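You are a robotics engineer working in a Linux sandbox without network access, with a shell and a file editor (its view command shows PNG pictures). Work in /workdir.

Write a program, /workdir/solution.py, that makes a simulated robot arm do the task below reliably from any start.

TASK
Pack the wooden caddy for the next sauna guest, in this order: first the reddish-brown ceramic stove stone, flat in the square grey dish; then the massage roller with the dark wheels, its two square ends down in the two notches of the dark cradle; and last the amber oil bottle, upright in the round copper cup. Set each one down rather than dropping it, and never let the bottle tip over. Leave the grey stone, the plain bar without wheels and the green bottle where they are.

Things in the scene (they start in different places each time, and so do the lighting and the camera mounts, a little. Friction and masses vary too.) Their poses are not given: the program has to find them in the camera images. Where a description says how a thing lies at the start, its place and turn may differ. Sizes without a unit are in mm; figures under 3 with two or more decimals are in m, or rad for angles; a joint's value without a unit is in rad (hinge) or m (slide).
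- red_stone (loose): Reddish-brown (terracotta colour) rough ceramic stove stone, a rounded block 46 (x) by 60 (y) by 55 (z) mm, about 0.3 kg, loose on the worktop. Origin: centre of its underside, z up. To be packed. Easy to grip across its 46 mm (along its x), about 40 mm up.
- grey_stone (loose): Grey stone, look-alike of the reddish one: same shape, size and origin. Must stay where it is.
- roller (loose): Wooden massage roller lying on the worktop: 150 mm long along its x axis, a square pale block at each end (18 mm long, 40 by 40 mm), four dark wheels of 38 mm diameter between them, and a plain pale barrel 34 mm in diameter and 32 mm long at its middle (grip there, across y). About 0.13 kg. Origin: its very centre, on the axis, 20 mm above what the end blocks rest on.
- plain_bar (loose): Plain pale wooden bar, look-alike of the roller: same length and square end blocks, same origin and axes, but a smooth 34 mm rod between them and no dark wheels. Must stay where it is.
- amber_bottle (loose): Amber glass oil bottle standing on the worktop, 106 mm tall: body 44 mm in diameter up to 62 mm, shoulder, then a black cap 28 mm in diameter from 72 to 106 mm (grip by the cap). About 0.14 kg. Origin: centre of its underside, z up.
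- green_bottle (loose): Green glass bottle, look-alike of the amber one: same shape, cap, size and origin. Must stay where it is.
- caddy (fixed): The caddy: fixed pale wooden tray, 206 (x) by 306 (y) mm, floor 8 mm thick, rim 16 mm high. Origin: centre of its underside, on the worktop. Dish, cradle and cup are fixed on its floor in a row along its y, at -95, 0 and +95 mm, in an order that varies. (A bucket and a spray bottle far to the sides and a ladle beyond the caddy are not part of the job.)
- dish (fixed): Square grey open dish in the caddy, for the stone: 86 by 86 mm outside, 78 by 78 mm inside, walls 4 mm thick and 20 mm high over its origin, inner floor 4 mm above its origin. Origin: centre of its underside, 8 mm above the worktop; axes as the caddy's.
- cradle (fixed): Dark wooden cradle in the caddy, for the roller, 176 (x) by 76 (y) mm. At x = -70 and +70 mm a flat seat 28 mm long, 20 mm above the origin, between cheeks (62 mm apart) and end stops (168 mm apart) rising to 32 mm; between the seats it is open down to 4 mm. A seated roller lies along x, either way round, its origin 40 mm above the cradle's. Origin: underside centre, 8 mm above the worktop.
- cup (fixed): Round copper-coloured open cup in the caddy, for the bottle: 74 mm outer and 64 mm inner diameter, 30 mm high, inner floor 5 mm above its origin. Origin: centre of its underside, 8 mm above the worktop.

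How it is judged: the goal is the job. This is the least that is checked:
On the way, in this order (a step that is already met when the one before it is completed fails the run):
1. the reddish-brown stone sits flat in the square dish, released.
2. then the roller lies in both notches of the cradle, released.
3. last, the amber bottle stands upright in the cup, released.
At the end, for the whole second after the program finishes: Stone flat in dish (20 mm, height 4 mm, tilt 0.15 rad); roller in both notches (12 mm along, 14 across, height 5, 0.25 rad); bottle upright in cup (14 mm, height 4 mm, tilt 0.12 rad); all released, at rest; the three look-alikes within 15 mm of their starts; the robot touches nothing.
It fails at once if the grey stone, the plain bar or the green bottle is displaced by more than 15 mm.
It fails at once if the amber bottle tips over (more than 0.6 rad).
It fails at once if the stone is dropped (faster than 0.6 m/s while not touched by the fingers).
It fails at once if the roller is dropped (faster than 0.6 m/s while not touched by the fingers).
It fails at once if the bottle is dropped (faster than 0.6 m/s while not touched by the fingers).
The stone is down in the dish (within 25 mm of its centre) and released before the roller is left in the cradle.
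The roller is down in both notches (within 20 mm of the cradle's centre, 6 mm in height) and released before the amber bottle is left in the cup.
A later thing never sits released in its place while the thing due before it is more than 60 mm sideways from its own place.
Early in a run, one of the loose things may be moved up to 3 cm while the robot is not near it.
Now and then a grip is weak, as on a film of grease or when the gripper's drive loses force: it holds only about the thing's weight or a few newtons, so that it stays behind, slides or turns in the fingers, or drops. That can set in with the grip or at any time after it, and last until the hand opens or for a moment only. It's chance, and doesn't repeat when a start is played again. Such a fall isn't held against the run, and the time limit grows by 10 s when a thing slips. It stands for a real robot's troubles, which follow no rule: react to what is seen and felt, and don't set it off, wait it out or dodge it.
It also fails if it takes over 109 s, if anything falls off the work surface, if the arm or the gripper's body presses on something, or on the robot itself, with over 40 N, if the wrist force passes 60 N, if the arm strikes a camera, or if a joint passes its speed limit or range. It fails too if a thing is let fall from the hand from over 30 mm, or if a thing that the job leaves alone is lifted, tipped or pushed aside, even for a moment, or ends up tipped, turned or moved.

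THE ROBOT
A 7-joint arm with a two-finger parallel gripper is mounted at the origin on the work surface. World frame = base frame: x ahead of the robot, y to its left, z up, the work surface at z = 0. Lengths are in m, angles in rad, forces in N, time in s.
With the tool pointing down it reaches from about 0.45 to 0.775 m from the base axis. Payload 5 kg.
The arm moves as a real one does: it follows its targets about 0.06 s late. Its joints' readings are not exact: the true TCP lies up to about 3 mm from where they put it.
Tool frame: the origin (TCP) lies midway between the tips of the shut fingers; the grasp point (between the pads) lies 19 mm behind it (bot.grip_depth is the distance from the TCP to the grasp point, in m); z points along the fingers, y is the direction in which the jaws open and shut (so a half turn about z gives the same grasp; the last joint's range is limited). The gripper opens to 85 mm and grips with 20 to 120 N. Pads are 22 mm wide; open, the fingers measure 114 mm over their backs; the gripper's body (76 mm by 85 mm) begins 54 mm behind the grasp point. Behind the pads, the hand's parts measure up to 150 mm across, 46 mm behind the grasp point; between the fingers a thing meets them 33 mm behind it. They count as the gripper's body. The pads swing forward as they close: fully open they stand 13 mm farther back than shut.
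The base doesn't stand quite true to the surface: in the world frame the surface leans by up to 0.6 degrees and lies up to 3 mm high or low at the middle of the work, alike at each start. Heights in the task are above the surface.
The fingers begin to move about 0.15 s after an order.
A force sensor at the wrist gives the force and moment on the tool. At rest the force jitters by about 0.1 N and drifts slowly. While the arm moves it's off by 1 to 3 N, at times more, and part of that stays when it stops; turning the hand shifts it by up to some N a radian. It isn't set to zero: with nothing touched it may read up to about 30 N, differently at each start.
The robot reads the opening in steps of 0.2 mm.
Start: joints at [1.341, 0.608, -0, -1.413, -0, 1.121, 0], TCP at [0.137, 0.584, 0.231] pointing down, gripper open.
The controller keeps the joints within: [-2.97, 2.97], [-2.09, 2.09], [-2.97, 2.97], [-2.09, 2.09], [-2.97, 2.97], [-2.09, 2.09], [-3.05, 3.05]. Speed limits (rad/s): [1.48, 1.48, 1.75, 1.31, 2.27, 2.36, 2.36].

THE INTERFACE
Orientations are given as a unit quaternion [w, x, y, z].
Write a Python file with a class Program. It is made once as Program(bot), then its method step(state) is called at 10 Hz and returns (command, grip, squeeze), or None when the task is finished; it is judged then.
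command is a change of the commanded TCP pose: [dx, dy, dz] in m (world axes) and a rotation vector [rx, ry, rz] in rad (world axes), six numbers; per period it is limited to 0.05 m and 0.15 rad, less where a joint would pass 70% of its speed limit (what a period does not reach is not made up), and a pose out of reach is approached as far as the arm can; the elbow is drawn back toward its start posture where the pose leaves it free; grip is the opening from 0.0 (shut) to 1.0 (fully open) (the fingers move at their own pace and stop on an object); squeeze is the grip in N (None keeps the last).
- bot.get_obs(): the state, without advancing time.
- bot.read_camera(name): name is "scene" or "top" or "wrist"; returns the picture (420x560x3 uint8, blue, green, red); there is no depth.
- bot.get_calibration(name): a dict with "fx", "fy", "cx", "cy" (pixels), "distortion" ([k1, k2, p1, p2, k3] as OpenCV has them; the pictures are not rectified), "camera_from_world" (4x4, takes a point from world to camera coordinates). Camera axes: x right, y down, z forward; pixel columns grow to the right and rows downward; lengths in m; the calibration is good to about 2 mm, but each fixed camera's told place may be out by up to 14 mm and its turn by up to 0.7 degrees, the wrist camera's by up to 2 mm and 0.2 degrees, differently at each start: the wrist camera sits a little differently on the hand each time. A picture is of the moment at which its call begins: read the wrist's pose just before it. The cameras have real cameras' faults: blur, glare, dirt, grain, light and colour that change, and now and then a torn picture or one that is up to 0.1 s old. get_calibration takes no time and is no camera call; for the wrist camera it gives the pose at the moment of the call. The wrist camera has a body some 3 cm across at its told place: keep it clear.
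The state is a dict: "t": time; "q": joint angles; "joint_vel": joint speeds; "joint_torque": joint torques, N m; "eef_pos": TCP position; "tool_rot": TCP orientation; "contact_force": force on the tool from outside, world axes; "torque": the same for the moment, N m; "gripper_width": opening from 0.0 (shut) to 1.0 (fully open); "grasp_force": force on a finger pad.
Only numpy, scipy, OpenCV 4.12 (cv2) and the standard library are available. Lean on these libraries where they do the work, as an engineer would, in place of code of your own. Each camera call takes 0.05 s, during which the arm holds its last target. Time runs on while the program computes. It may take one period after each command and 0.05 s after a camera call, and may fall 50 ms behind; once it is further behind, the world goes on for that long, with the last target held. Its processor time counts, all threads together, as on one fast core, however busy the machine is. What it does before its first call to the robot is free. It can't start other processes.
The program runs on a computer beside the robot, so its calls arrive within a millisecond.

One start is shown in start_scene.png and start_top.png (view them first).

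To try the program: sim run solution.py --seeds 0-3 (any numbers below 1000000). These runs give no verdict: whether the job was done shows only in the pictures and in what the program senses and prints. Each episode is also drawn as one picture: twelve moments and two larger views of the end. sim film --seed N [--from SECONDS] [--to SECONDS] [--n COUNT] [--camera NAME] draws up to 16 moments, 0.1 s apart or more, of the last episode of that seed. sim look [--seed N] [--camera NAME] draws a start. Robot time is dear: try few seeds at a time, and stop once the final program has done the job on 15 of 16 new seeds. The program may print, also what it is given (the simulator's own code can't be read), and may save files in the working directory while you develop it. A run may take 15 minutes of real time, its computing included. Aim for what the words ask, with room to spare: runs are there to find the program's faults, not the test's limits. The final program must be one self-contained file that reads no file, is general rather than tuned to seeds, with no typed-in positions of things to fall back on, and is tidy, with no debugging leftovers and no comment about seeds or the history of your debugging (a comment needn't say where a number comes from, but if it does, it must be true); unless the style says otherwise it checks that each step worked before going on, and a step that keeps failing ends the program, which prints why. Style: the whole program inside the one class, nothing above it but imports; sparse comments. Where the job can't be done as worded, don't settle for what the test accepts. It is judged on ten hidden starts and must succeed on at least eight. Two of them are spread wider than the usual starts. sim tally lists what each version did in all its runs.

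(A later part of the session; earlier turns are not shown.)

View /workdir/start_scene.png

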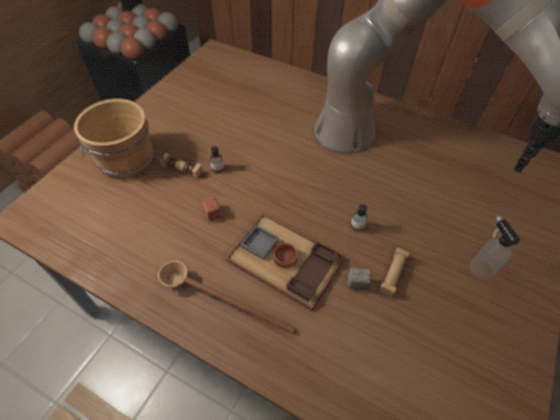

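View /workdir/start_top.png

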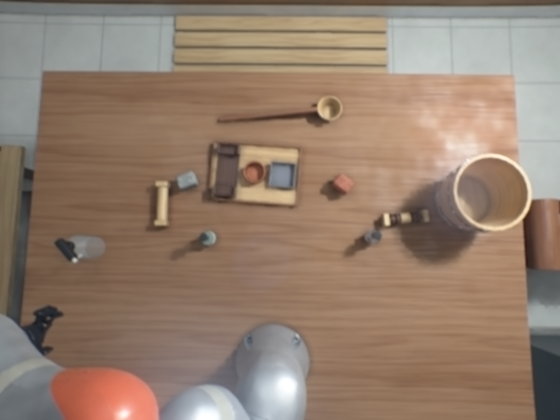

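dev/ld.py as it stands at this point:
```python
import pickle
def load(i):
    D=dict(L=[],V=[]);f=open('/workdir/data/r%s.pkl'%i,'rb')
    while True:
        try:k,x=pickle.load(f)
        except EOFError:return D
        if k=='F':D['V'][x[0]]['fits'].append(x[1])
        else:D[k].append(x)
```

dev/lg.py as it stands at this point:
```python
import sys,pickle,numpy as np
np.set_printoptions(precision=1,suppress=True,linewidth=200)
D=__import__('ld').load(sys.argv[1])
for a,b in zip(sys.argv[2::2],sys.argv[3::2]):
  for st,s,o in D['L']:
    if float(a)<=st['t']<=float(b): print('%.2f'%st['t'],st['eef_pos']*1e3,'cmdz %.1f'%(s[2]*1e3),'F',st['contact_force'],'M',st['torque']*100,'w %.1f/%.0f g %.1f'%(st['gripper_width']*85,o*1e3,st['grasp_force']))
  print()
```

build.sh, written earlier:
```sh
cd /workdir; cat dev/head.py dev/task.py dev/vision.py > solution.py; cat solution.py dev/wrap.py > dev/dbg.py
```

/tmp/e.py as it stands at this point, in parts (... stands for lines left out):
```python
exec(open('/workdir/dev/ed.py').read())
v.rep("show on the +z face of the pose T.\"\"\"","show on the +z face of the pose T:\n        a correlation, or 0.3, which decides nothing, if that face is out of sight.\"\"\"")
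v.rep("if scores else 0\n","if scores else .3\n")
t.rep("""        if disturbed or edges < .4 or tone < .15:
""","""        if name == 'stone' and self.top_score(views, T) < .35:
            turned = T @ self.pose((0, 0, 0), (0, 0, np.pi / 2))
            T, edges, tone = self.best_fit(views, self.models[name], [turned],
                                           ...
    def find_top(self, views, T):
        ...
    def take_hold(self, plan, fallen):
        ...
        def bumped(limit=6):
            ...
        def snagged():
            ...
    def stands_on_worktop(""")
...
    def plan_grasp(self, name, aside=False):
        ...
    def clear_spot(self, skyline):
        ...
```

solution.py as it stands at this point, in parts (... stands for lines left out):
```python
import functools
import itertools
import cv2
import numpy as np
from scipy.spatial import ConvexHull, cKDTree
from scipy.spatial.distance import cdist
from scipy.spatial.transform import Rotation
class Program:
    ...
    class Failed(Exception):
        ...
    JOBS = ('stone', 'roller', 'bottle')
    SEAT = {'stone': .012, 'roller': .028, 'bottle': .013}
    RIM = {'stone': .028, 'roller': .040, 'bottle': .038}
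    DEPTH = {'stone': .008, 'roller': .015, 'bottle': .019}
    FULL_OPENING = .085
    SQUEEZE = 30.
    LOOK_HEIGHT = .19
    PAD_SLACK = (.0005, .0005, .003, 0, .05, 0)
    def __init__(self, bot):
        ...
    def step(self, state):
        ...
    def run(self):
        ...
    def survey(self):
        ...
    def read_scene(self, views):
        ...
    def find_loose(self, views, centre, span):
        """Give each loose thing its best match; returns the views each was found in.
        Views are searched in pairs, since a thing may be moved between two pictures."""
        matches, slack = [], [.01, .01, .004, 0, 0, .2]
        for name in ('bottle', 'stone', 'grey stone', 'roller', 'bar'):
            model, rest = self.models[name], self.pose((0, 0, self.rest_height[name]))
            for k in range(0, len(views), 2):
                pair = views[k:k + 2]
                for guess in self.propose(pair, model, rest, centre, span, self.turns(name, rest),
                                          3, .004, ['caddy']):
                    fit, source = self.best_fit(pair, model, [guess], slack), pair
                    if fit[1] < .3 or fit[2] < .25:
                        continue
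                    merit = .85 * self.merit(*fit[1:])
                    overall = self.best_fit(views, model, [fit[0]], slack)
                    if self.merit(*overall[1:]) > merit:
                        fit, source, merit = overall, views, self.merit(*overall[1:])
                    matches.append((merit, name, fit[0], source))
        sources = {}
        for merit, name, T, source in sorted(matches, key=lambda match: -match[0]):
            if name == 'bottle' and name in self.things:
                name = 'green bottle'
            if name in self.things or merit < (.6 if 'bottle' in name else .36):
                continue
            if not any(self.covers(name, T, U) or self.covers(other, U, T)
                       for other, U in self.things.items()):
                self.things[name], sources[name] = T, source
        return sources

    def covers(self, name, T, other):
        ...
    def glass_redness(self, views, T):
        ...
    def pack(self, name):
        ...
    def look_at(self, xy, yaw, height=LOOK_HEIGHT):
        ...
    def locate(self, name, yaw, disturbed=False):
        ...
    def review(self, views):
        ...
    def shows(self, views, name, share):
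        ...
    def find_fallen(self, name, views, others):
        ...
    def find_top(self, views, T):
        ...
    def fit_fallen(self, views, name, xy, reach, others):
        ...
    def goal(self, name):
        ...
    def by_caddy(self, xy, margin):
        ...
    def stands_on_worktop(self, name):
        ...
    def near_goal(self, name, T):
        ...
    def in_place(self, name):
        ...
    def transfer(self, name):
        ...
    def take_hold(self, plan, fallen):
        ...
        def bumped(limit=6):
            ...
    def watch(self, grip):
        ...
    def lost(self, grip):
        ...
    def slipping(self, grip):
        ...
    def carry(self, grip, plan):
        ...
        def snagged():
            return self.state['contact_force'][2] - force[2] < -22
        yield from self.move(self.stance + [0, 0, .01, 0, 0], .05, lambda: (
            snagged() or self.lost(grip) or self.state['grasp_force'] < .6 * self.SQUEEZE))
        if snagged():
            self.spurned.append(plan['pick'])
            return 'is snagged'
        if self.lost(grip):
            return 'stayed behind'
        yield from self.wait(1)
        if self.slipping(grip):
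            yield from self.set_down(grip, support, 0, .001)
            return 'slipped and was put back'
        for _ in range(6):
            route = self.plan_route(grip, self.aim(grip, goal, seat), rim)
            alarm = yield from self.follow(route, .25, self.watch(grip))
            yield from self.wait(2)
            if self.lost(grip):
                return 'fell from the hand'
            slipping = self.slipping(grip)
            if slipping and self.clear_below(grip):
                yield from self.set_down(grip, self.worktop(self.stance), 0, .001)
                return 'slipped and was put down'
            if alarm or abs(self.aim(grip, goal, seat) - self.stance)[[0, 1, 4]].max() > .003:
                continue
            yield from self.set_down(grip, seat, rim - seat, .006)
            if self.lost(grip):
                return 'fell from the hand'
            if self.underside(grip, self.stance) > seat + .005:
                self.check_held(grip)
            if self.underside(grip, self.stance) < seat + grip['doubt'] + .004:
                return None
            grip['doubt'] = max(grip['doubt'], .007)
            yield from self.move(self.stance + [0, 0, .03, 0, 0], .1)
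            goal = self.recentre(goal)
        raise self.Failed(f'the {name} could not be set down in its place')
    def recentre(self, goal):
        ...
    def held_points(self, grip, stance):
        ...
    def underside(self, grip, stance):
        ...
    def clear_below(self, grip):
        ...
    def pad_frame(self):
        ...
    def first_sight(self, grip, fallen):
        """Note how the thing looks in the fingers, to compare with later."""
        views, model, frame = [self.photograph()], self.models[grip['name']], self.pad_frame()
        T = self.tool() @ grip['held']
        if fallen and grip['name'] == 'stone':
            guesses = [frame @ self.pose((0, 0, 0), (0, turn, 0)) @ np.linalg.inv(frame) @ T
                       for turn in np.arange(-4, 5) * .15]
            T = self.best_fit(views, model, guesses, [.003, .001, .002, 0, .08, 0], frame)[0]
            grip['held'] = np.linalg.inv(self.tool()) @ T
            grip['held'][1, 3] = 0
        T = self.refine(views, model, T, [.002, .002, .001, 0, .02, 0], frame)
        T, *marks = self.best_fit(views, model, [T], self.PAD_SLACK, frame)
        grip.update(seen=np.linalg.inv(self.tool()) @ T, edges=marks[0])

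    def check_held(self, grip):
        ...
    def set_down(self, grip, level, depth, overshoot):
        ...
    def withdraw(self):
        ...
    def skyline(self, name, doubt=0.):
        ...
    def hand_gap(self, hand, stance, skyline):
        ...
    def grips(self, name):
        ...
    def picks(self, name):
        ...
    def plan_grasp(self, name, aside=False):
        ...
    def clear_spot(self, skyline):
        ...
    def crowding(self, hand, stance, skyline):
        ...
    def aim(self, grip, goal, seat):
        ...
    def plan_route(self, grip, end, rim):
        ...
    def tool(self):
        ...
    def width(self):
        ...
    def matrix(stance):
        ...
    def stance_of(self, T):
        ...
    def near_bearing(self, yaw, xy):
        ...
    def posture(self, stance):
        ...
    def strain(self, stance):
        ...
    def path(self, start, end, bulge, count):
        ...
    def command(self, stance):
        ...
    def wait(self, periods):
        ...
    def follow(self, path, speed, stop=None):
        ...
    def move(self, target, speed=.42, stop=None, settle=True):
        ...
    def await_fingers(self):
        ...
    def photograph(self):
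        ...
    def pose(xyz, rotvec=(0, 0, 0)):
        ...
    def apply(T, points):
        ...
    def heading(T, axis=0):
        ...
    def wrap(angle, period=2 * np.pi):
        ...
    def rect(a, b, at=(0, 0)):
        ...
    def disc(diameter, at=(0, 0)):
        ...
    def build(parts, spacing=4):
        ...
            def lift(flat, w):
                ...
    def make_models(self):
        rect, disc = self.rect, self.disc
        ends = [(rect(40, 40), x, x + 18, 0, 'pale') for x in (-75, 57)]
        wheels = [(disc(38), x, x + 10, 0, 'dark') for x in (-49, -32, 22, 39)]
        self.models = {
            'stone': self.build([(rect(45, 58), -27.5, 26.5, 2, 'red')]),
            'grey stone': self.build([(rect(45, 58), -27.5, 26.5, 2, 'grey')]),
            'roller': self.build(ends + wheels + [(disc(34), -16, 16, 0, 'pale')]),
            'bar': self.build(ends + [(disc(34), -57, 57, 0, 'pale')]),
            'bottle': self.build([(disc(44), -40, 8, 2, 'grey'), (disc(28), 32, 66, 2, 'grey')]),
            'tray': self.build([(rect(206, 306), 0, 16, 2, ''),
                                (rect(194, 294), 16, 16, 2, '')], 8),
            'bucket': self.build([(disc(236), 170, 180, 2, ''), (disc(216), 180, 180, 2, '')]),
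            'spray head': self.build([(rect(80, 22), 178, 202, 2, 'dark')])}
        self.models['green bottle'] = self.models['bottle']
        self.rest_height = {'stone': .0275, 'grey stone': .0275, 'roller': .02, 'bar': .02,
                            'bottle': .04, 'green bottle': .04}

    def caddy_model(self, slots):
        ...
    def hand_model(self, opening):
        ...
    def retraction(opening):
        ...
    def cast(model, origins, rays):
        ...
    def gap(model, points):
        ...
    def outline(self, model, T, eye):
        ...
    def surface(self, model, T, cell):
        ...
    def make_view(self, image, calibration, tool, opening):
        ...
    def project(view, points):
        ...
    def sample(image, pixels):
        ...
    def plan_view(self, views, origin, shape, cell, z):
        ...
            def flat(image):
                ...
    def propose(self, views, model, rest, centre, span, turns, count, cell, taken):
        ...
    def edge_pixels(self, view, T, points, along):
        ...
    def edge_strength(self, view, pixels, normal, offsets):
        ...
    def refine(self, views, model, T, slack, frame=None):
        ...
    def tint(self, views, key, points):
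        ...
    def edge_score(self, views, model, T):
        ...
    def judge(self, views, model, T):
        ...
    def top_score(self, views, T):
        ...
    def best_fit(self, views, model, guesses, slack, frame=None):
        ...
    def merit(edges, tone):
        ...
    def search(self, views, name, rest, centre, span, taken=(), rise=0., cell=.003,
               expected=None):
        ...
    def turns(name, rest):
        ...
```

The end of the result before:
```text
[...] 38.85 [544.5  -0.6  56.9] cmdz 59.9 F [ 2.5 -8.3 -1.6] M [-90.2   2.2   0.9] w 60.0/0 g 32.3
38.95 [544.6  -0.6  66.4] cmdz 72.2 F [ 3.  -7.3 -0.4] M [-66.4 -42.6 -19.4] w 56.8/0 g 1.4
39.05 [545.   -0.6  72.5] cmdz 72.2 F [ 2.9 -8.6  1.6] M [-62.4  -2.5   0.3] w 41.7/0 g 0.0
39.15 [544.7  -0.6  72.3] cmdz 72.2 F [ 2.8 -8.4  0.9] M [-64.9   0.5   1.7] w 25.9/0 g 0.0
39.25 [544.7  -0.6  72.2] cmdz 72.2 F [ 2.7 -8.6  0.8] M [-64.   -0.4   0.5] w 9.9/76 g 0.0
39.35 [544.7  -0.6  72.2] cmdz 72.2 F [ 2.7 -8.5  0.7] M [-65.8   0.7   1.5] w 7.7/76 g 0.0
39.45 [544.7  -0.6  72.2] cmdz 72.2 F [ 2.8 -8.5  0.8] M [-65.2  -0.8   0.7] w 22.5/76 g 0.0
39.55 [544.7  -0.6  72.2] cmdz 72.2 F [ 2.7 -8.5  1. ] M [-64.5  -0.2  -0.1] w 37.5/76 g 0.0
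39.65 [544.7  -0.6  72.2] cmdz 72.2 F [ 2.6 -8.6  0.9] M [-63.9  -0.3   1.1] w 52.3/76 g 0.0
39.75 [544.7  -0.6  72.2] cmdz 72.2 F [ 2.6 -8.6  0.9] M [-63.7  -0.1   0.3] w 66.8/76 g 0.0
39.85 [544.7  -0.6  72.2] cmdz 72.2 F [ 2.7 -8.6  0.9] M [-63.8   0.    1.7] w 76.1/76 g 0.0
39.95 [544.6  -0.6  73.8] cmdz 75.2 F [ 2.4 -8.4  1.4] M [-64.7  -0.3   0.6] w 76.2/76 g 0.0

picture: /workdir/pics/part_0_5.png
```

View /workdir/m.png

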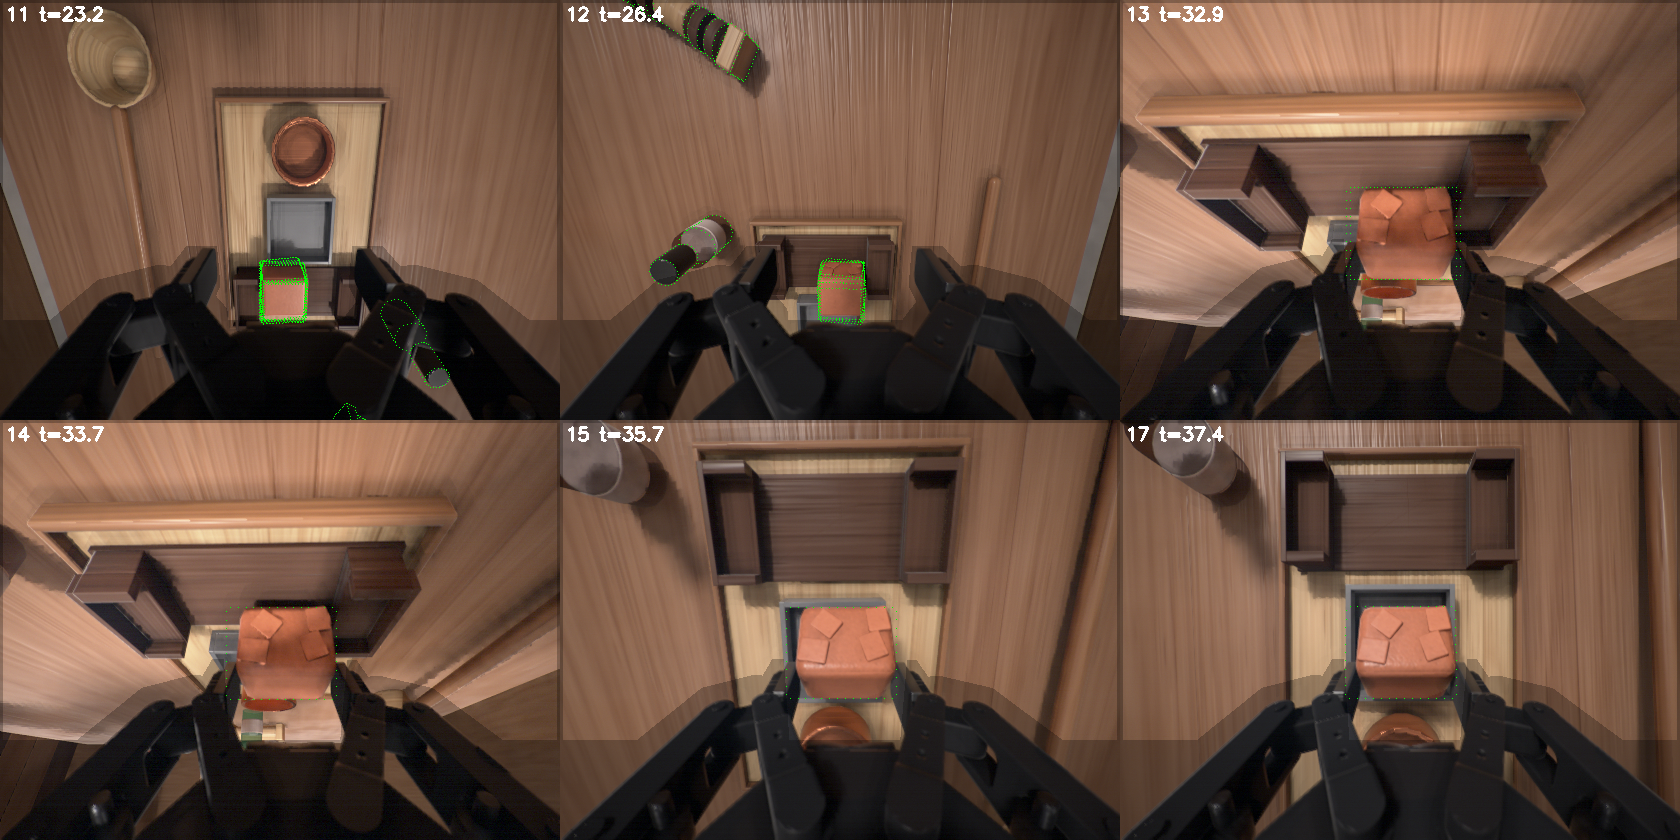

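```bash
cd /workdir; cat > /tmp/e.py <<'E'
exec(open('/workdir/dev/ed.py').read())
t.between("            guesses = [frame @ self.pose((0, 0, 0), (0, turn, 0))","            grip['held'] = np.linalg.inv(self.tool()) @ T","""            shifts = (-.012, -.006, 0, .006, .012)
            guesses = [frame @ self.pose((x, 0, z), (0, turn, 0)) @ np.linalg.inv(frame) @ T
                       for x in shifts for z in shifts for turn in np.arange(-3, 4) * .17]
            guesses.sort(key=lambda guess: -self.edge_score(views, model, guess))
            T = self.best_fit(views, model, [T] + guesses[:8], [.004, .001, .004, 0, .08, 0], frame)[0]
""")
t.rep("""            grip['doubt'] = max(grip['doubt'], .007)
            yield from self.move(self.stance + [0, 0, .03, 0, 0], .1)
""","""            grip['doubt'] = max(grip['doubt'], .007)
            yield from self.move(self.stance + [0, 0, .03, 0, 0], .1)
            self.first_sight(grip, True)
""")
E
python3 /tmp/e.py; sh dev/build.sh; rm -f old/*; mv data/r*.pkl old/; sim run dev/dbg.py --seeds 100-111 > run.log 2>&1; grep -E "^seed.*(ran|stop)|peaks|scene|s: the|Stop|PLACED|NOT|True|Error|id |gap -?[0-9] |down" run.log | cut -c1-210
```

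```text
seed 100: ran (50.38 s, 2.73 s of it while the program computed)
  peaks (forces smoothed over 0.04 s; joint_speed as a share of its limit): {'wrist_N': 10.63, 'joint_speed': 0.53}
    id 221187154
    7.8 scene None caddy 0.82/0.85 bottle 0.79/0.88 green bottle 0.85/0.96 grey stone 0.67/0.99 stone 0.74/0.84 bar 0.70/0.77 roller 0.46/0.60 bucket 0.66/0.00 spray head 0.70/0.90
    20.2   down 0.0
    22.2   PLACED [-1.   0.7  0. ] -0.01
    35.0   down -0.2
    37.0   PLACED [ 0.2 -1.2  0. ] -0.01
    47.1   down 0.2
    48.9   PLACED [-1.   0.8 -0. ] 0.00
seed 101: ran (51.13 s, 2.78 s of it while the program computed)
  peaks (forces smoothed over 0.04 s; joint_speed as a share of its limit): {'wrist_N': 8.21, 'joint_speed': 0.57}
    id 221187483
    7.8 scene None caddy 0.80/0.96 bottle 0.69/0.77 grey stone 0.71/0.99 stone 0.56/0.66 green bottle 0.75/0.92 bar 0.60/0.72 roller 0.47/0.79 bucket 0.84/0.00 spray head 0.62/0.95
    20.7   down 0.9
    22.8   PLACED [0.6 0.5 0. ] 0.01
    33.4   down 1.0
    35.5   PLACED [-0.3  0.7  0. ] 0.01
    47.8   down -0.2
    49.7   PLACED [0.4 1.1 0. ] -0.00
seed 102: ran (49.79 s, 2.54 s of it while the program computed)
  peaks (forces smoothed over 0.04 s; joint_speed as a share of its limit): {'wrist_N': 16.64, 'joint_speed': 0.54}
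    id 221187488
    7.8 scene None caddy 0.85/0.61 bottle 0.77/0.97 green bottle 0.77/0.99 stone 0.74/0.91 grey stone 0.69/0.97 bar 0.67/0.58 roller 0.56/0.67 bucket 0.78/0.00 spray head 0.62/0.90
    20.3   down -0.3
    22.2   PLACED [-0.3  0.6 -0. ] 0.02
    34.3   down -0.1
    36.3   PLACED [-1.5 -0.   0. ] 0.00
    46.7   down 0.7
    48.3   PLACED [-0.   0.6  0. ] -0.00
seed 103: ran (60.68 s, 2.83 s of it while the program computed)
  peaks (forces smoothed over 0.04 s; joint_speed as a share of its limit): {'wrist_N': 6.44, 'joint_speed': 0.56}
    id 221187515
    7.8 scene None caddy 0.84/0.92 bottle 0.57/0.78 grey stone 0.78/0.97 stone 0.74/0.94 bar 0.69/0.92 green bottle 0.85/0.96 roller 0.57/0.79 bucket 0.84/0.00 spray head 0.68/0.93
    15.8   hand True [ 0.3 -0.2  6.6] turn 0.03 e 0.80/0.84 w 45.4 F 27
    16.1   down 2.4
    16.4 s: the stone slipped and was put back
    29.7   down -3.6
    31.7   PLACED [ 0.1 -0.6  0. ] -0.00
    43.5   down 0.3
    46.1   PLACED [ 0.2 -1.1 -0. ] -0.01
    57.3   down 0.2
    59.2   PLACED [ 1.1 -0.1  0. ] 0.00
seed 104: ran (48.47 s, 2.22 s of it while the program computed)
  peaks (forces smoothed over 0.04 s; joint_speed as a share of its limit): {'wrist_N': 14.92, 'joint_speed': 0.51}
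    id 221276525
    7.8 scene None caddy 0.86/0.81 bottle 0.76/0.96 green bottle 0.85/0.95 grey stone 0.74/0.99 stone 0.57/0.77 bar 0.67/0.62 roller 0.48/0.78 bucket 0.82/0.00 spray head 0.65/0.85
    20.7   down 0.4
    22.7   PLACED [-0.7 -0.3  0. ] -0.00
    32.9   down -0.1
    34.9   PLACED [-0.5  0.2 -0. ] 0.00
    45.2   down 0.2
    47.0   PLACED [ 0.1 -1.1  0. ] -0.00
seed 105: ran (50.03 s, 2.08 s of it while the program computed)
  peaks (forces smoothed over 0.04 s; joint_speed as a share of its limit): {'wrist_N': 15.05, 'joint_speed': 0.56}
    id 221278289
    7.8 scene None caddy 0.82/0.95 grey stone 0.74/0.98 bottle 0.60/0.78 green bottle 0.73/0.88 stone 0.72/0.73 bar 0.67/0.65 roller 0.47/0.79 bucket 0.74/0.00 spray head 0.64/0.84
    21.4   down -1.1
    23.9   PLACED [1.2 1.  0. ] -0.01
    34.0   down 0.3
    36.0   PLACED [0.6 0.2 0. ] -0.02
    46.9   down 0.3
    48.6   PLACED [ 0.2 -0.7  0. ] -0.00
seed 106: ran (51.08 s, 2.13 s of it while the program computed)
  peaks (forces smoothed over 0.04 s; joint_speed as a share of its limit): {'wrist_N': 11.74, 'joint_speed': 0.54}
    id 221279594
    7.8 scene None caddy 0.85/0.79 bottle 0.59/0.70 grey stone 0.75/0.99 green bottle 0.82/0.93 stone 0.76/0.76 bar 0.68/0.70 roller 0.59/0.88 bucket 0.72/0.00
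    21.0   down 0.8
    23.0   PLACED [-0.3  0.7  0. ] -0.00
    35.7   down 0.7
    37.7   PLACED [ 1.1 -0.7 -0. ] -0.00
    47.8   down -0.1
    49.6   PLACED [0.5 1.2 0. ] -0.00
seed 107: ran (50.83 s, 3.58 s of it while the program computed)
  peaks (forces smoothed over 0.04 s; joint_speed as a share of its limit): {'wrist_N': 9.76, 'joint_speed': 0.55}
    id 221301460
    7.8 scene None caddy 0.82/0.99 bottle 0.75/0.88 grey stone 0.71/0.98 green bottle 0.78/0.92 stone 0.58/0.82 bar 0.65/0.79 roller 0.53/0.88 bucket 0.81/0.00 spray head 0.63/0.88
    21.7   down 1.0
    23.8   PLACED [-0.9  1.8  0. ] -0.00
    34.6   down 0.8
    36.7   PLACED [ 0.8 -0.1 -0. ] -0.00
    47.5   down 0.4
    49.4   PLACED [ 1.  -0.9 -0. ] -0.00
seed 108: ran (49.94 s, 2.59 s of it while the program computed)
  peaks (forces smoothed over 0.04 s; joint_speed as a share of its limit): {'wrist_N': 13.72, 'joint_speed': 0.53}
    id 221357575
    7.8 scene None caddy 0.85/0.95 bottle 0.78/0.94 stone 0.77/0.98 green bottle 0.83/0.95 grey stone 0.76/0.99 bar 0.66/0.87 roller 0.38/0.55 bucket 0.76/0.00 spray head 0.67/0.82
    20.8   down -0.4
    22.8   PLACED [ 1.9  0.3 -0. ] 0.00
    35.1   down 0.6
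    37.0   PLACED [ 1.6 -0.2 -0. ] -0.00
    46.8   down 0.8
    48.5   PLACED [-0.1 -0.8 -0. ] 0.00
seed 109: ran (50.56 s, 2.31 s of it while the program computed)
  peaks (forces smoothed over 0.04 s; joint_speed as a share of its limit): {'wrist_N': 20.99, 'joint_speed': 0.52}
    id 221362829
    7.8 scene None caddy 0.81/0.85 bottle 0.70/0.91 grey stone 0.75/1.00 stone 0.72/0.96 green bottle 0.84/0.96 bar 0.64/0.62 roller 0.50/0.68 bucket 0.83/0.00 spray head 0.57/0.98
    21.1   down -0.6
    23.1   PLACED [-1.2  2.   0. ] -0.02
    34.8   down -0.2
    36.8   PLACED [-0.7  2.3 -0. ] -0.00
    47.3   down 0.2
    49.1   PLACED [-0.5  3.1 -0. ] -0.00
seed 110: ran (52.93 s, 3.17 s of it while the program computed)
  peaks (forces smoothed over 0.04 s; joint_speed as a share of its limit): {'wrist_N': 11.75, 'joint_speed': 0.52}
    id 221363177
    7.8 scene None caddy 0.86/0.67 bottle 0.84/0.94 green bottle 0.81/0.99 grey stone 0.72/0.99 stone 0.74/0.68 bar 0.66/0.66 roller 0.43/0.53 bucket 0.73/0.00 spray head 0.65/0.86
    21.7   down 0.5
    23.7   PLACED [2.9 0.  0. ] 0.02
    34.9   down 0.6
    36.9   PLACED [ 0.7 -0.  -0. ] 0.00
    49.2   down 0.7
    51.5   PLACED [0.3 1.  0. ] -0.00
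seed 111: ran (31.15 s, 8.75 s of it while the program computed)
  peaks (forces smoothed over 0.04 s; joint_speed as a share of its limit): {'wrist_N': 3.76, 'joint_speed': 0.52}
    id 221388353
    7.8 scene roller caddy 0.83/0.93 bottle 0.78/0.92 grey stone 0.73/0.96 green bottle 0.44/0.65 bar 0.65/0.65 stone 0.74/0.47
    16.5 scene roller caddy 0.83/0.92 bottle 0.77/0.92 grey stone 0.73/0.96 green bottle 0.57/0.75 bar 0.68/0.68 stone 0.73/0.52
    26.2 scene roller caddy 0.84/0.91 bottle 0.78/0.89 grey stone 0.73/0.97 green bottle 0.60/0.77 stone 0.78/0.46 bar 0.65/0.57
    Stopped at 26.2 s: could not find the roller
```

```bash
cd /workdir; python3 - <<'E'
import sys,cv2,numpy as np;sys.path.insert(0,'dev');import ld
V=ld.load('221388353')['V']
cv2.imwrite('z.png',np.vstack([np.hstack([V[i]['args'][0] for i in r]) for r in ((0,1,2),(3,4,5))]))
for i in (0,2,4): print([(round(f[2][1],2),round(float(f[2][2]),2),(f[2][0][:2,3]*1e3).round().tolist()) for f in V[i]['fits'] if f[0]=='roller'])
E
grep -E "locate roller" run.log | cut -c1-130; grep -A22 "seed 103: ran" run.log | cut -c1-150; python3 dev/lg.py 221187515 28.4 30
```

View /workdir/z.png

```text
[(np.float64(0.5), 0.25, [451.0, 156.0]), (np.float64(0.38), 0.23, [447.0, 172.0]), (np.float64(0.45), 0.27, [449.0, 149.0]), (np.float64(0.31), 0.15, [450.0, 147.0]), (np.float64(0.29), 0.13, [231.0, -599.0]), (np.float64(0.51), 0.15, [310.0, -586.0]), (np.float64(0.33), 0.13, [236.0, -588.0]), (np.float64(0.35), 0.22, [443.0, 160.0]), (np.float64(0.32), 0.23, [442.0, 175.0]), (np.float64(0.3), 0.02, [253.0, 170.0])]
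[(np.float64(0.31), 0.15, [450.0, 147.0]), (np.float64(0.3), 0.13, [314.0, -435.0]), (np.float64(0.25), 0.11, [310.0, -427.0]), (np.float64(0.24), 0.12, [314.0, -475.0])]
[(np.float64(0.31), 0.15, [450.0, 147.0]), (np.float64(0.29), 0.09, [231.0, -598.0]), (np.float64(0.31), 0.09, [239.0, -588.0]), (np.float64(0.41), 0.09, [292.0, -588.0])]
    24.6 locate roller views 1 [ 381.9 -390.2   17.2] up 1.00 moved [ 0.2  0.1 -0.4] e 0.51/0.82 top 0.30 ['roller']
    37.0 locate roller views 1 [537.2  75.9  47.5] up 1.00 moved [0.2 0.5 0.1] e 0.61/0.82 top 0.78 ['bar', 'green bottle', 'rolle
    24.4 locate roller views 1 [532.9 347.2  21.2] up 1.00 moved [ 2.2  0.3 -0.6] e 0.53/0.82 top 0.30 ['green bottle', 'roller']
    35.5 locate roller views 1 [665.8 112.8  48.3] up 1.00 moved [ 0.2  0.2 -1. ] e 0.60/0.82 top 0.71 ['roller', 'stone']
    24.5 locate roller views 1 [ 457.7 -429.7   13.6] up 1.00 moved [-2.6  1.5 -2.3] e 0.53/0.62 top 0.30 ['roller']
    36.3 locate roller views 1 [ 450.7 -201.1   42.6] up 1.00 moved [ 1.6 -0.2  0.1] e 0.66/0.73 top 0.76 ['roller', 'stone']
    33.0 locate roller views 1 [602.2 295.2  20.9] up 1.00 moved [ 1.6  0.  -0.5] e 0.60/0.80 top 0.30 ['grey stone', 'roller']
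    46.1 locate roller views 1 [645.2 -81.2  47.9] up 1.00 moved [ 0.1 -0.8 -0.3] e 0.68/0.71 top 0.73 ['green bottle', 'grey ston
    24.2 locate roller views 1 [ 536.  -331.8   17.8] up 1.00 moved [-1.   1.6 -0.8] e 0.53/0.78 top 0.65 ['green bottle', 'grey s
    34.9 locate roller views 1 [ 515.  -116.3   46.5] up 1.00 moved [0.2 0.3 0. ] e 0.61/0.76 top 0.76 ['bottle', 'roller', 'stone
    25.7 locate roller views 1 [463.2 320.   19. ] up 1.00 moved [-1.4 -0.2 -0.5] e 0.58/0.86 top 0.30 ['roller']
    36.0 locate roller views 1 [467.9 175.4  46.4] up 1.00 moved [ 0.4 -1.3 -0.3] e 0.64/0.90 top 0.85 ['grey stone', 'roller', 's
    25.1 locate roller views 1 [582.6 392.2  20.2] up 1.00 moved [ 0.1 -2.6 -1. ] e 0.55/0.83 top 0.30 ['roller']
    37.7 locate roller views 1 [ 497.8 -118.6   46.2] up 1.00 moved [ 1.   0.2 -0.7] e 0.60/0.89 top 0.71 ['bar', 'green bottle', 
    25.3 locate roller views 1 [562.7 359.   18.5] up 1.00 moved [ 1.5  0.1 -0.5] e 0.63/0.85 top 0.62 ['grey stone', 'roller', 's
    36.7 locate roller views 1 [673.5  56.1  45.5] up 1.00 moved [ 0.2  0.2 -0.8] e 0.61/0.74 top 0.63 ['grey stone', 'roller', 's
    25.0 locate roller views 1 [410.8 428.5  18.5] up 1.00 moved [ 2.5 -0.7  0.2] e 0.59/0.88 top 0.30 ['green bottle', 'roller']
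    37.0 locate roller views 1 [477.1   3.7  45.7] up 1.00 moved [ 1.2  0.3 -0.6] e 0.68/0.95 top 0.80 ['bottle', 'green bottle', 
    25.1 locate roller views 1 [ 558.1 -305.    16.3] up 1.00 moved [ 2.5  2.7 -1.1] e 0.51/0.83 top 0.30 ['grey stone', 'roller']
    36.8 locate roller views 1 [488.   59.1  45.2] up 1.00 moved [ 0.6 -1.8  0.3] e 0.64/0.84 top 0.63 ['bar', 'bottle', 'green bo
    25.2 locate roller views 1 [471.4 372.7  20.8] up 1.00 moved [ 1.3 -0.9 -0.4] e 0.53/0.75 top 0.69 ['green bottle', 'roller', 
    36.9 locate roller views 1 [552.9 -51.   47.5] up 1.00 moved [ 0.2  0.1 -0.5] e 0.65/0.83 top 0.76 ['grey stone', 'roller', 's
seed 103: ran (60.68 s, 2.83 s of it while the program computed)
  peaks (forces smoothed over 0.04 s; joint_speed as a share of its limit): {'wrist_N': 6.44, 'joint_speed': 0.56}
  printed:
    id 221187515
    7.8 scene None caddy 0.84/0.92 bottle 0.57/0.78 grey stone 0.78/0.97 stone 0.74/0.94 bar 0.69/0.92 green bottle 0.85/0.96 roller 0.57/0.79 bucket 
    7.8 plane [-1.2 -0.2  0.7] red -0.10 -0.32
    11.6 locate stone views 1 [ 473.8 -267.4   26.3] up 1.00 moved [ 0.1 -0.5  1.9] e 0.80/0.95 top 0.73 ['bar', 'green bottle', 'stone']
    11.6 plan cost 0.3 gap 21 w 46 open 70 yaw 0.32 pitch 0.00 
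    15.8   hand True [ 0.3 -0.2  6.6] turn 0.03 e 0.80/0.84 w 45.4 F 27
    16.1   down 2.4
    16.4 s: the stone slipped and was put back
    18.9 locate stone views 2 [ 475.1 -268.7   21.8] up 1.00 moved [ 1.3 -1.5 -7.5] e 0.77/0.98 top 0.66 ['bar', 'green bottle', 'stone']
    18.9 plan cost 0.7 gap 20 w 46 open 71 yaw 0.32 pitch 0.00 
    23.6   hand False  turn 0.00 e 0.84/0.84 w 45.5 F 31
    23.6   route [ 8  8  8  9  9 11 30 53 57 57 48] 0.14s
    26.0   hand False  turn 0.00 e 0.86/0.84 w 45.5 F 31
    29.7   down -3.6
    31.7 locate stone views 1 [638.1  13.7  39.7] up 1.00 moved [-0.5 -0.8  3.6] e 0.82/0.80 top 0.76 ['bar', 'green bottle', 'grey stone', 'roller', 
    31.7   PLACED [ 0.1 -0.6  0. ] -0.00
    33.0 locate roller views 1 [602.2 295.2  20.9] up 1.00 moved [ 1.6  0.  -0.5] e 0.60/0.80 top 0.30 ['grey stone', 'roller']
    33.0 plan cost 2.8 gap 14 w 34 open 58 yaw 0.61 pitch -0.25 
    38.0   hand False  turn 0.00 e 0.70/0.70 w 32.9 F 30
    38.0   route [54 69 72 73 73 80 84 84 84 84 80] 0.22s
28.48 [638.8  14.5  32.5] cmdz 32.4 F [ 2.3 -0.1  7.7] M [-32.5 -19.4   4.5] w 45.5/0 g 31.3
28.58 [638.8  14.5  32.1] cmdz 32.0 F [ 2.1 -0.2  7.7] M [-31.4 -19.9   4.7] w 45.5/0 g 31.3
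28.68 [638.8  14.5  31.7] cmdz 31.6 F [ 1.9 -0.4  7.9] M [-33.4 -21.    6.2] w 45.5/0 g 31.3
28.78 [638.8  14.5  31.3] cmdz 31.2 F [ 2.2 -0.5  8.1] M [-33.3 -19.9   5.2] w 45.5/0 g 31.3
28.88 [638.8  14.5  30.9] cmdz 30.8 F [ 2.1 -0.6  7.9] M [-34.  -20.9   5.5] w 45.5/0 g 31.3
28.98 [638.8  14.5  30.5] cmdz 30.4 F [ 1.9 -0.4  7.8] M [-33.9 -21.5   4.4] w 45.5/0 g 31.3
29.08 [638.8  14.5  30.1] cmdz 30.0 F [ 2.  -0.6  7.8] M [-33.5 -20.7   5.4] w 45.5/0 g 31.3
29.18 [638.8  14.5  29.7] cmdz 29.6 F [ 1.7 -0.5  8.1] M [-34.  -20.9   5.1] w 45.5/0 g 31.3
29.28 [638.8  14.5  29.3] cmdz 29.2 F [ 1.9 -0.4  8.2] M [-34.5 -22.1   5. ] w 45.5/0 g 31.3
29.38 [638.8  14.6  28.9] cmdz 28.8 F [ 1.5 -0.2  7.9] M [-33.5 -18.3   4.5] w 45.5/0 g 31.3
29.48 [638.8  14.5  28.5] cmdz 28.4 F [ 1.7 -0.2  8.1] M [-33.9 -19.7   4.1] w 45.5/0 g 31.3
29.58 [638.8  14.5  28.1] cmdz 28.0 F [ 1.2  0.2 13.6] M [-26.9   8.    5.5] w 45.5/0 g 31.8
29.68 [638.8  14.5  28.1] cmdz 28.1 F [ 0.4  0.  13.7] M [-27.9  20.8   7.3] w 45.5/0 g 32.0
29.78 [638.8  14.5  28.1] cmdz 28.1 F [ 0.7 -0.  12.7] M [-27.6  14.9   5. ] w 45.5/62 g 31.9
29.88 [638.9  14.5  28.1] cmdz 28.1 F [ 1.5 -0.  11.4] M [-33.2 -21.5   6.2] w 51.4/62 g 0.0
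29.98 [638.9  14.5  28.1] cmdz 28.1 F [ 1.8  0.  11.3] M [-31.7 -22.2   4.4] w 61.9/62 g 0.0
```

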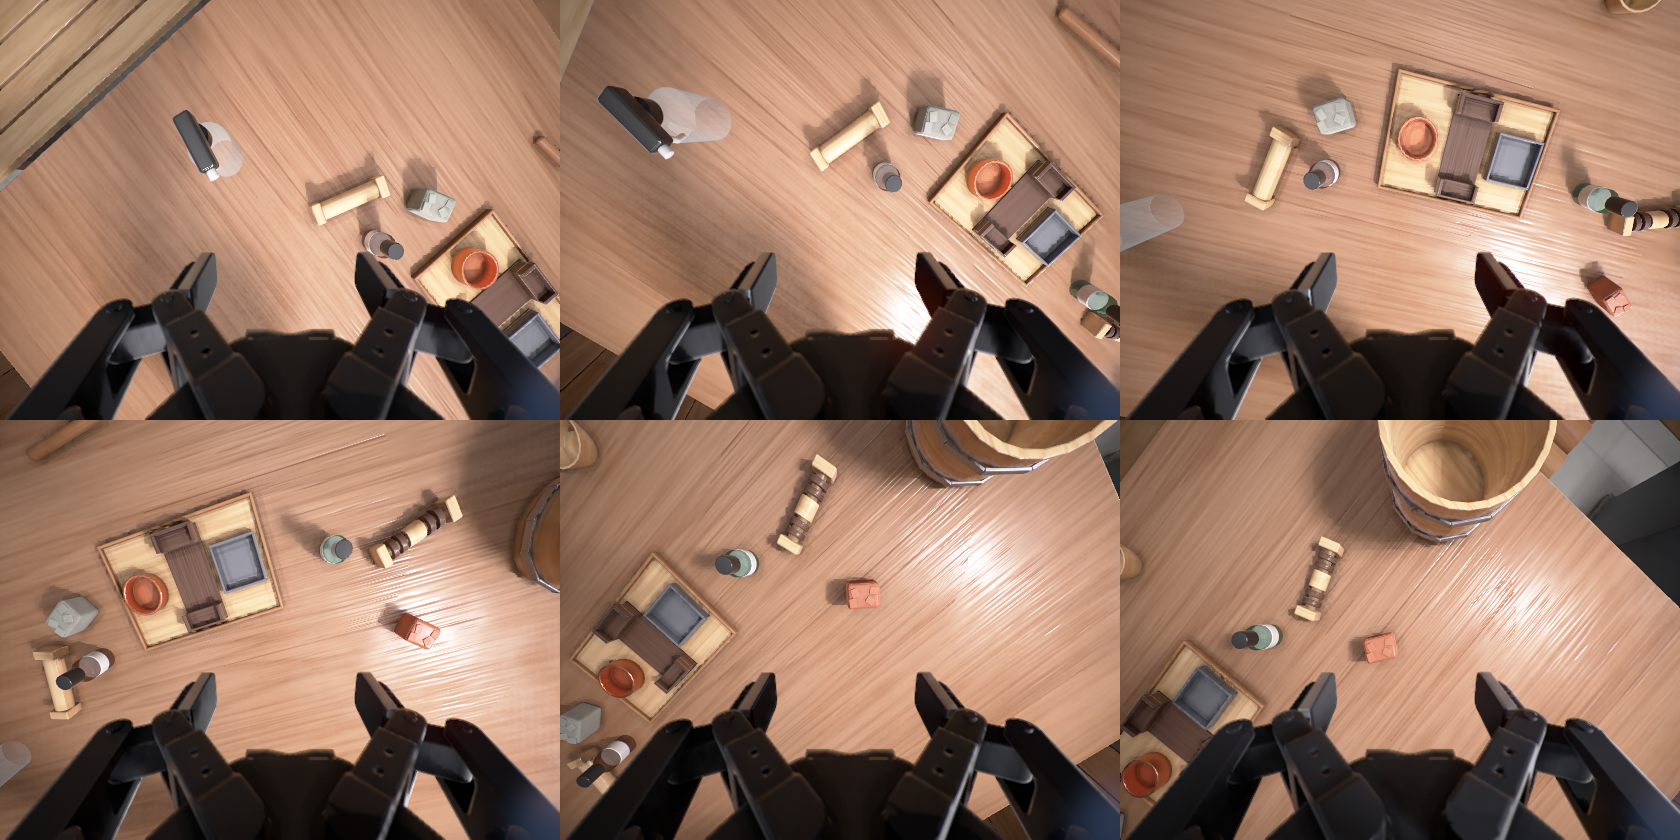

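```bash
cd /workdir; cp old/*.pkl data/; cat > /tmp/b.py <<'E'
import sys,glob,cv2,numpy as np,pickle
sys.path.insert(0,'dev');import ld,off,dbg
from multiprocessing import Pool
def job(f):
    p=dbg.Base(off.B());D=ld.load(f[6:-4]);V=[p.make_view(*d['args']) for d in D['V'] if d['args'][2][2,3]>.33 and d['t']<9]
    rect,disc=p.rect,p.disc;ends=[(rect(40,40),x,x+18,0,'pale') for x in(-75,57)]
    coarse=p.build(ends+[(disc(38),x,x+27,0,'dark') for x in(-49,22)]+[(disc(34),-16,16,0,'pale')])
    coarse2=p.build(ends+[(disc(38),x,x+36,0,'dark') for x in(-54,18)]+[(disc(34),-16,16,0,'pale')])
    rest=p.pose((0,0,.02));tr=p.turns('roller',rest);sl=[.01,.01,.004,0,0,.2];p.things={}
    G=p.propose(V,coarse,rest,(.52,0),(.3,.6),tr,6,.003,[]);T,e,c=p.best_fit(V,p.models['roller'],G,sl)
    out=f[6:-4]+' %.2f %.2f (%.2f) '%(e,c,p.judge(V,coarse,T)[0])
    for m,cell in((p.models['roller'],.004),(p.models['roller'],.003),(coarse,.004),(coarse,.003),(coarse2,.004)):
        s=''
        for k in range(0,len(V),2):
            G=p.propose(V[k:k+2],m,rest,(.52,0),(.3,.6),tr,6,cell,[])
            r=[i for i,g in enumerate(G) if np.linalg.norm((g-T)[:2,3])<.008];s+=str(r[0]) if r else '-'
        out+=' %4s'%s
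    return out
print('\n'.join(Pool(4).map(job,sorted(glob.glob('data/r*.pkl')))))
E
OMP_NUM_THREADS=1 python3 /tmp/b.py
```

```text
219723842 0.57 0.80 (0.60)    25   00   00   00   00
219723844 0.51 0.67 (0.55)    --   4-   01   00   00
219724006 0.60 0.71 (0.63)    --   2-   00   00   00
219724121 0.64 0.77 (0.65)    10   00   00   00   00
219784035 0.60 0.78 (0.64)    -0   -0   10   -0   -0
219806660 0.54 0.82 (0.58)    -5   -1   -0   -0   -0
220155745 0.50 0.63 (0.55)   ---  -1-  -00  -00  -00
220155854 0.44 0.54 (0.47)   ---  -3-  -02  -00  -00
220156113 0.42 0.60 (0.47)   --0  --0  -00  --0  -00
220156116 0.52 0.70 (0.55)   3--  0--  00-  00-  00-
220395483 0.56 0.77 (0.60)   -21  -00  -00  -00  -00
220395532 0.59 0.85 (0.62)   ---  -15  -00  -00  -00
220643838 0.56 0.77 (0.60)   -21  -00  -00  -00  -00
220644035 0.54 0.72 (0.56)   3--  01-  00-  00-  00-
220644100 0.57 0.81 (0.60)   --0  -00  -00  -00  -00
220644209 0.48 0.29 (0.45)   -0-  -0-  ---  -0-  -2-
220960428 0.48 0.29 (0.45)   -0-  -0-  ---  -0-  -2-
220960619 0.57 0.81 (0.60)   --0  -00  -00  -00  -00
220960620 0.56 0.77 (0.60)   -21  -00  -00  -00  -00
220960702 0.54 0.72 (0.56)   3--  01-  00-  00-  00-
221187154 0.46 0.60 (0.49)   --4  --0  -00  -00  -00
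221187483 0.46 0.79 (0.53)   -0-  3--  00-  0--  00-
221187488 0.56 0.66 (0.59)   -50  -30  -00  -00  -30
221187515 0.57 0.79 (0.62)   0--  04-  00-  00-  00-
221276525 0.48 0.77 (0.52)   --0  -40  -10  -00  -00
221278289 0.46 0.79 (0.52)   3--  00-  00-  00-  00-
221279594 0.59 0.88 (0.63)   01-  00-  00-  00-  00-
221301460 0.53 0.88 (0.57)   1--  00-  00-  00-  00-
221357575 0.26 0.25 (0.21)   ---  -3-  ---  ---  ---
221362829 0.51 0.68 (0.53)   ---  ---  -00  -00  -00
221363177 0.43 0.53 (0.48)   ---  ---  0--  0--  0--
221388353 0.52 0.71 (0.58)   ---  ---  -00  -00  -00
```

```bash
cd /workdir; cat > /tmp/e.py <<'E'
exec(open('/workdir/dev/ed.py').read())
v.rep("wheels = [(disc(38), x, x + 10, 0, 'dark') for x in (-49, -32, 22, 39)]","wheels = [(disc(38), x, x + 27, 0, 'dark') for x in (-49, 22)]")
t.rep("3, .004, ['caddy'])","3, .003, ['caddy'])")
E
python3 /tmp/e.py; sh dev/build.sh; cat > /tmp/b.py <<'E'
import sys,glob,cv2,numpy as np,pickle,time
sys.path.insert(0,'dev');import ld,off,dbg
from multiprocessing import Pool
class P(dbg.Base):
    def best_fit(s,views,model,*a,**k):
        r=super().best_fit(views,model,*a,**k);n=[k for k,m in s.models.items() if m is model]
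        s.log.append((n[0] if n else '',len(views),r));return r
def job(f):
    p=P(off.B());p.log=[];D=ld.load(f[6:-4]);V=[p.make_view(*d['args']) for d in D['V'] if d['args'][2][2,3]>.33 and d['t']<9]
    if len(V)<6: return None
    t=time.process_time();r=p.read_scene(V);out='%s %s %.1fs'%(f[6:-4],r,time.process_time()-t)
    for n in('bottle','green bottle','stone','grey stone','roller','bar'):
        if n not in p.things: continue
        L=[(x[0][:2,3],p.merit(*x[1:])*(.85 if k==2 else 1),k) for m,k,x in p.log if m==n.replace('green ','')]
        near=lambda xy,o:np.linalg.norm(xy-p.things[o][:2,3])<.04
        good=[m for xy,m,k in L if near(xy,n)];bad=[m for xy,m,k in L if not any(near(xy,o) for o in p.things if o!='caddy')]
        out+=' | %s %.2f/%.2f n%d'%(n[:3],max(good),max(bad+[0]),sum(near(xy,n) and k==2 and m>.4 for xy,m,k in L))
    return out+' '+''.join(n[0] for n in('bucket','spray head') if n in p.things)
print('\n'.join(x for x in Pool(4).map(job,sorted(glob.glob('data/r*.pkl'))) if x))
E
OMP_NUM_THREADS=1 python3 /tmp/b.py
```

```text
220155745 None 4.6s | bot 0.61/0.00 n1 | gre 1.21/0.00 n3 | sto 0.81/0.44 n3 | gre 1.18/0.30 n5 | rol 0.68/0.27 n2 | bar 0.62/0.30 n2 bs
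220155854 None 4.3s | bot 0.93/0.31 n2 | gre 1.15/0.31 n4 | sto 0.94/0.37 n3 | gre 0.83/0.48 n3 | rol 0.55/0.21 n1 | bar 0.75/0.26 n3 bs
220156113 None 4.2s | bot 0.87/0.35 n2 | gre 1.13/0.35 n3 | sto 0.83/0.45 n5 | gre 0.83/0.37 n3 | rol 0.58/0.14 n2 | bar 0.87/0.30 n4 bs
220156116 None 4.7s | bot 0.96/0.31 n2 | gre 1.24/0.31 n2 | sto 1.16/0.20 n4 | gre 1.18/0.59 n4 | rol 0.75/0.20 n2 | bar 0.89/0.30 n6 bs
220395483 None 4.6s | bot 1.07/0.00 n2 | gre 1.28/0.00 n3 | sto 1.04/0.68 n6 | gre 1.11/0.47 n3 | rol 0.83/0.20 n2 | bar 0.82/0.53 n3 bs
220395532 None 4.6s | bot 1.16/0.30 n2 | gre 1.32/0.30 n4 | sto 0.87/0.19 n5 | gre 1.20/0.55 n3 | rol 0.90/0.27 n2 | bar 0.86/0.48 n6 bs
220643838 None 4.8s | bot 1.07/0.00 n2 | gre 1.28/0.00 n3 | sto 1.04/0.68 n6 | gre 1.11/0.47 n3 | rol 0.83/0.20 n2 | bar 0.82/0.53 n3 bs
220644035 None 4.7s | bot 1.25/0.45 n2 | gre 1.32/0.45 n2 | sto 1.18/0.45 n5 | gre 1.24/0.49 n3 | rol 0.74/0.18 n2 | bar 1.02/0.32 n5 bs
220644100 None 4.5s | bot 1.11/0.44 n2 | gre 1.26/0.44 n3 | sto 1.17/0.39 n5 | gre 1.20/0.45 n3 | rol 0.85/0.22 n2 | bar 0.86/0.36 n3 bs
220644209 None 3.5s | bot 1.17/0.43 n2 | gre 1.25/0.43 n3 | sto 1.00/0.46 n5 | gre 1.15/0.52 n4 | rol 0.70/0.25 n2 | bar 0.92/0.31 n5 b
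220960428 None 3.8s | bot 1.17/0.43 n2 | gre 1.25/0.43 n3 | sto 1.00/0.46 n5 | gre 1.15/0.52 n4 | rol 0.70/0.25 n2 | bar 0.92/0.31 n5 b
220960619 None 3.8s | bot 1.11/0.44 n2 | gre 1.26/0.44 n3 | sto 1.17/0.39 n5 | gre 1.20/0.45 n3 | rol 0.85/0.22 n2 | bar 0.86/0.36 n3 bs
220960620 None 4.4s | bot 1.07/0.00 n2 | gre 1.28/0.00 n3 | sto 1.04/0.68 n6 | gre 1.11/0.47 n3 | rol 0.83/0.20 n2 | bar 0.82/0.53 n3 bs
220960702 None 4.0s | bot 1.25/0.45 n2 | gre 1.32/0.45 n2 | sto 1.18/0.45 n5 | gre 1.24/0.49 n3 | rol 0.74/0.18 n2 | bar 1.02/0.32 n5 bs
221187154 None 4.4s | bot 1.17/0.34 n2 | gre 1.32/0.34 n3 | sto 1.06/0.29 n6 | gre 1.07/0.43 n3 | rol 0.60/0.18 n1 | bar 0.95/0.47 n4 bs
221187483 None 4.1s | bot 0.95/0.00 n2 | gre 1.15/0.00 n4 | sto 0.96/0.30 n4 | gre 1.13/0.37 n4 | rol 0.73/0.19 n2 | bar 0.84/0.42 n4 bs
221187488 None 3.4s | bot 1.22/0.41 n3 | gre 1.23/0.41 n3 | sto 1.12/0.18 n4 | gre 1.08/0.49 n3 | rol 0.75/0.29 n2 | bar 0.79/0.26 n4 bs
221187515 None 4.0s | bot 1.00/0.35 n2 | gre 1.32/0.35 n3 | sto 1.14/0.27 n5 | gre 1.24/0.50 n4 | rol 0.87/0.21 n3 | bar 1.05/0.34 n5 bs
221276525 None 4.5s | bot 1.16/0.27 n2 | gre 1.31/0.27 n3 | sto 1.02/0.78 n5 | gre 1.18/0.55 n3 | rol 0.70/0.17 n2 | bar 0.81/0.27 n5 bs
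221278289 None 4.4s | bot 1.05/0.35 n3 | gre 1.08/0.35 n2 | sto 0.95/0.44 n2 | gre 1.18/0.40 n4 | rol 0.74/0.24 n2 | bar 0.83/0.27 n6 bs
221279594 None 3.8s | bot 1.08/0.00 n5 | gre 1.26/0.00 n3 | sto 1.04/0.30 n4 | gre 1.19/0.53 n4 | rol 0.93/0.22 n2 | bar 0.88/0.40 n5 b
221301460 None 3.3s | bot 1.11/0.00 n2 | gre 1.18/0.00 n2 | sto 1.00/0.42 n5 | gre 1.13/0.00 n3 | rol 0.85/0.24 n2 | bar 0.90/0.31 n5 bs
221357575 None 4.6s | bot 1.21/0.27 n3 | gre 1.29/0.27 n4 | sto 1.21/0.57 n6 | gre 1.20/0.44 n3 | rol 0.86/0.28 n2 | bar 0.97/0.22 n6 bs
221362829 None 3.6s | bot 1.05/0.26 n2 | gre 1.30/0.26 n4 | sto 1.12/0.20 n5 | gre 1.19/0.26 n3 | rol 0.69/0.22 n2 | bar 0.77/0.29 n4 bs
221363177 None 4.2s | bot 1.30/0.50 n1 | gre 1.29/0.50 n4 | sto 0.95/0.58 n4 | gre 1.14/0.49 n3 | rol 0.59/0.21 n1 | bar 0.83/0.24 n4 bs
221388353 None 3.7s | bot 0.98/0.00 n2 | gre 1.19/0.00 n5 | sto 0.79/0.38 n3 | gre 1.15/0.51 n3 | rol 0.77/0.34 n2 | bar 0.80/0.44 n3 bs
```

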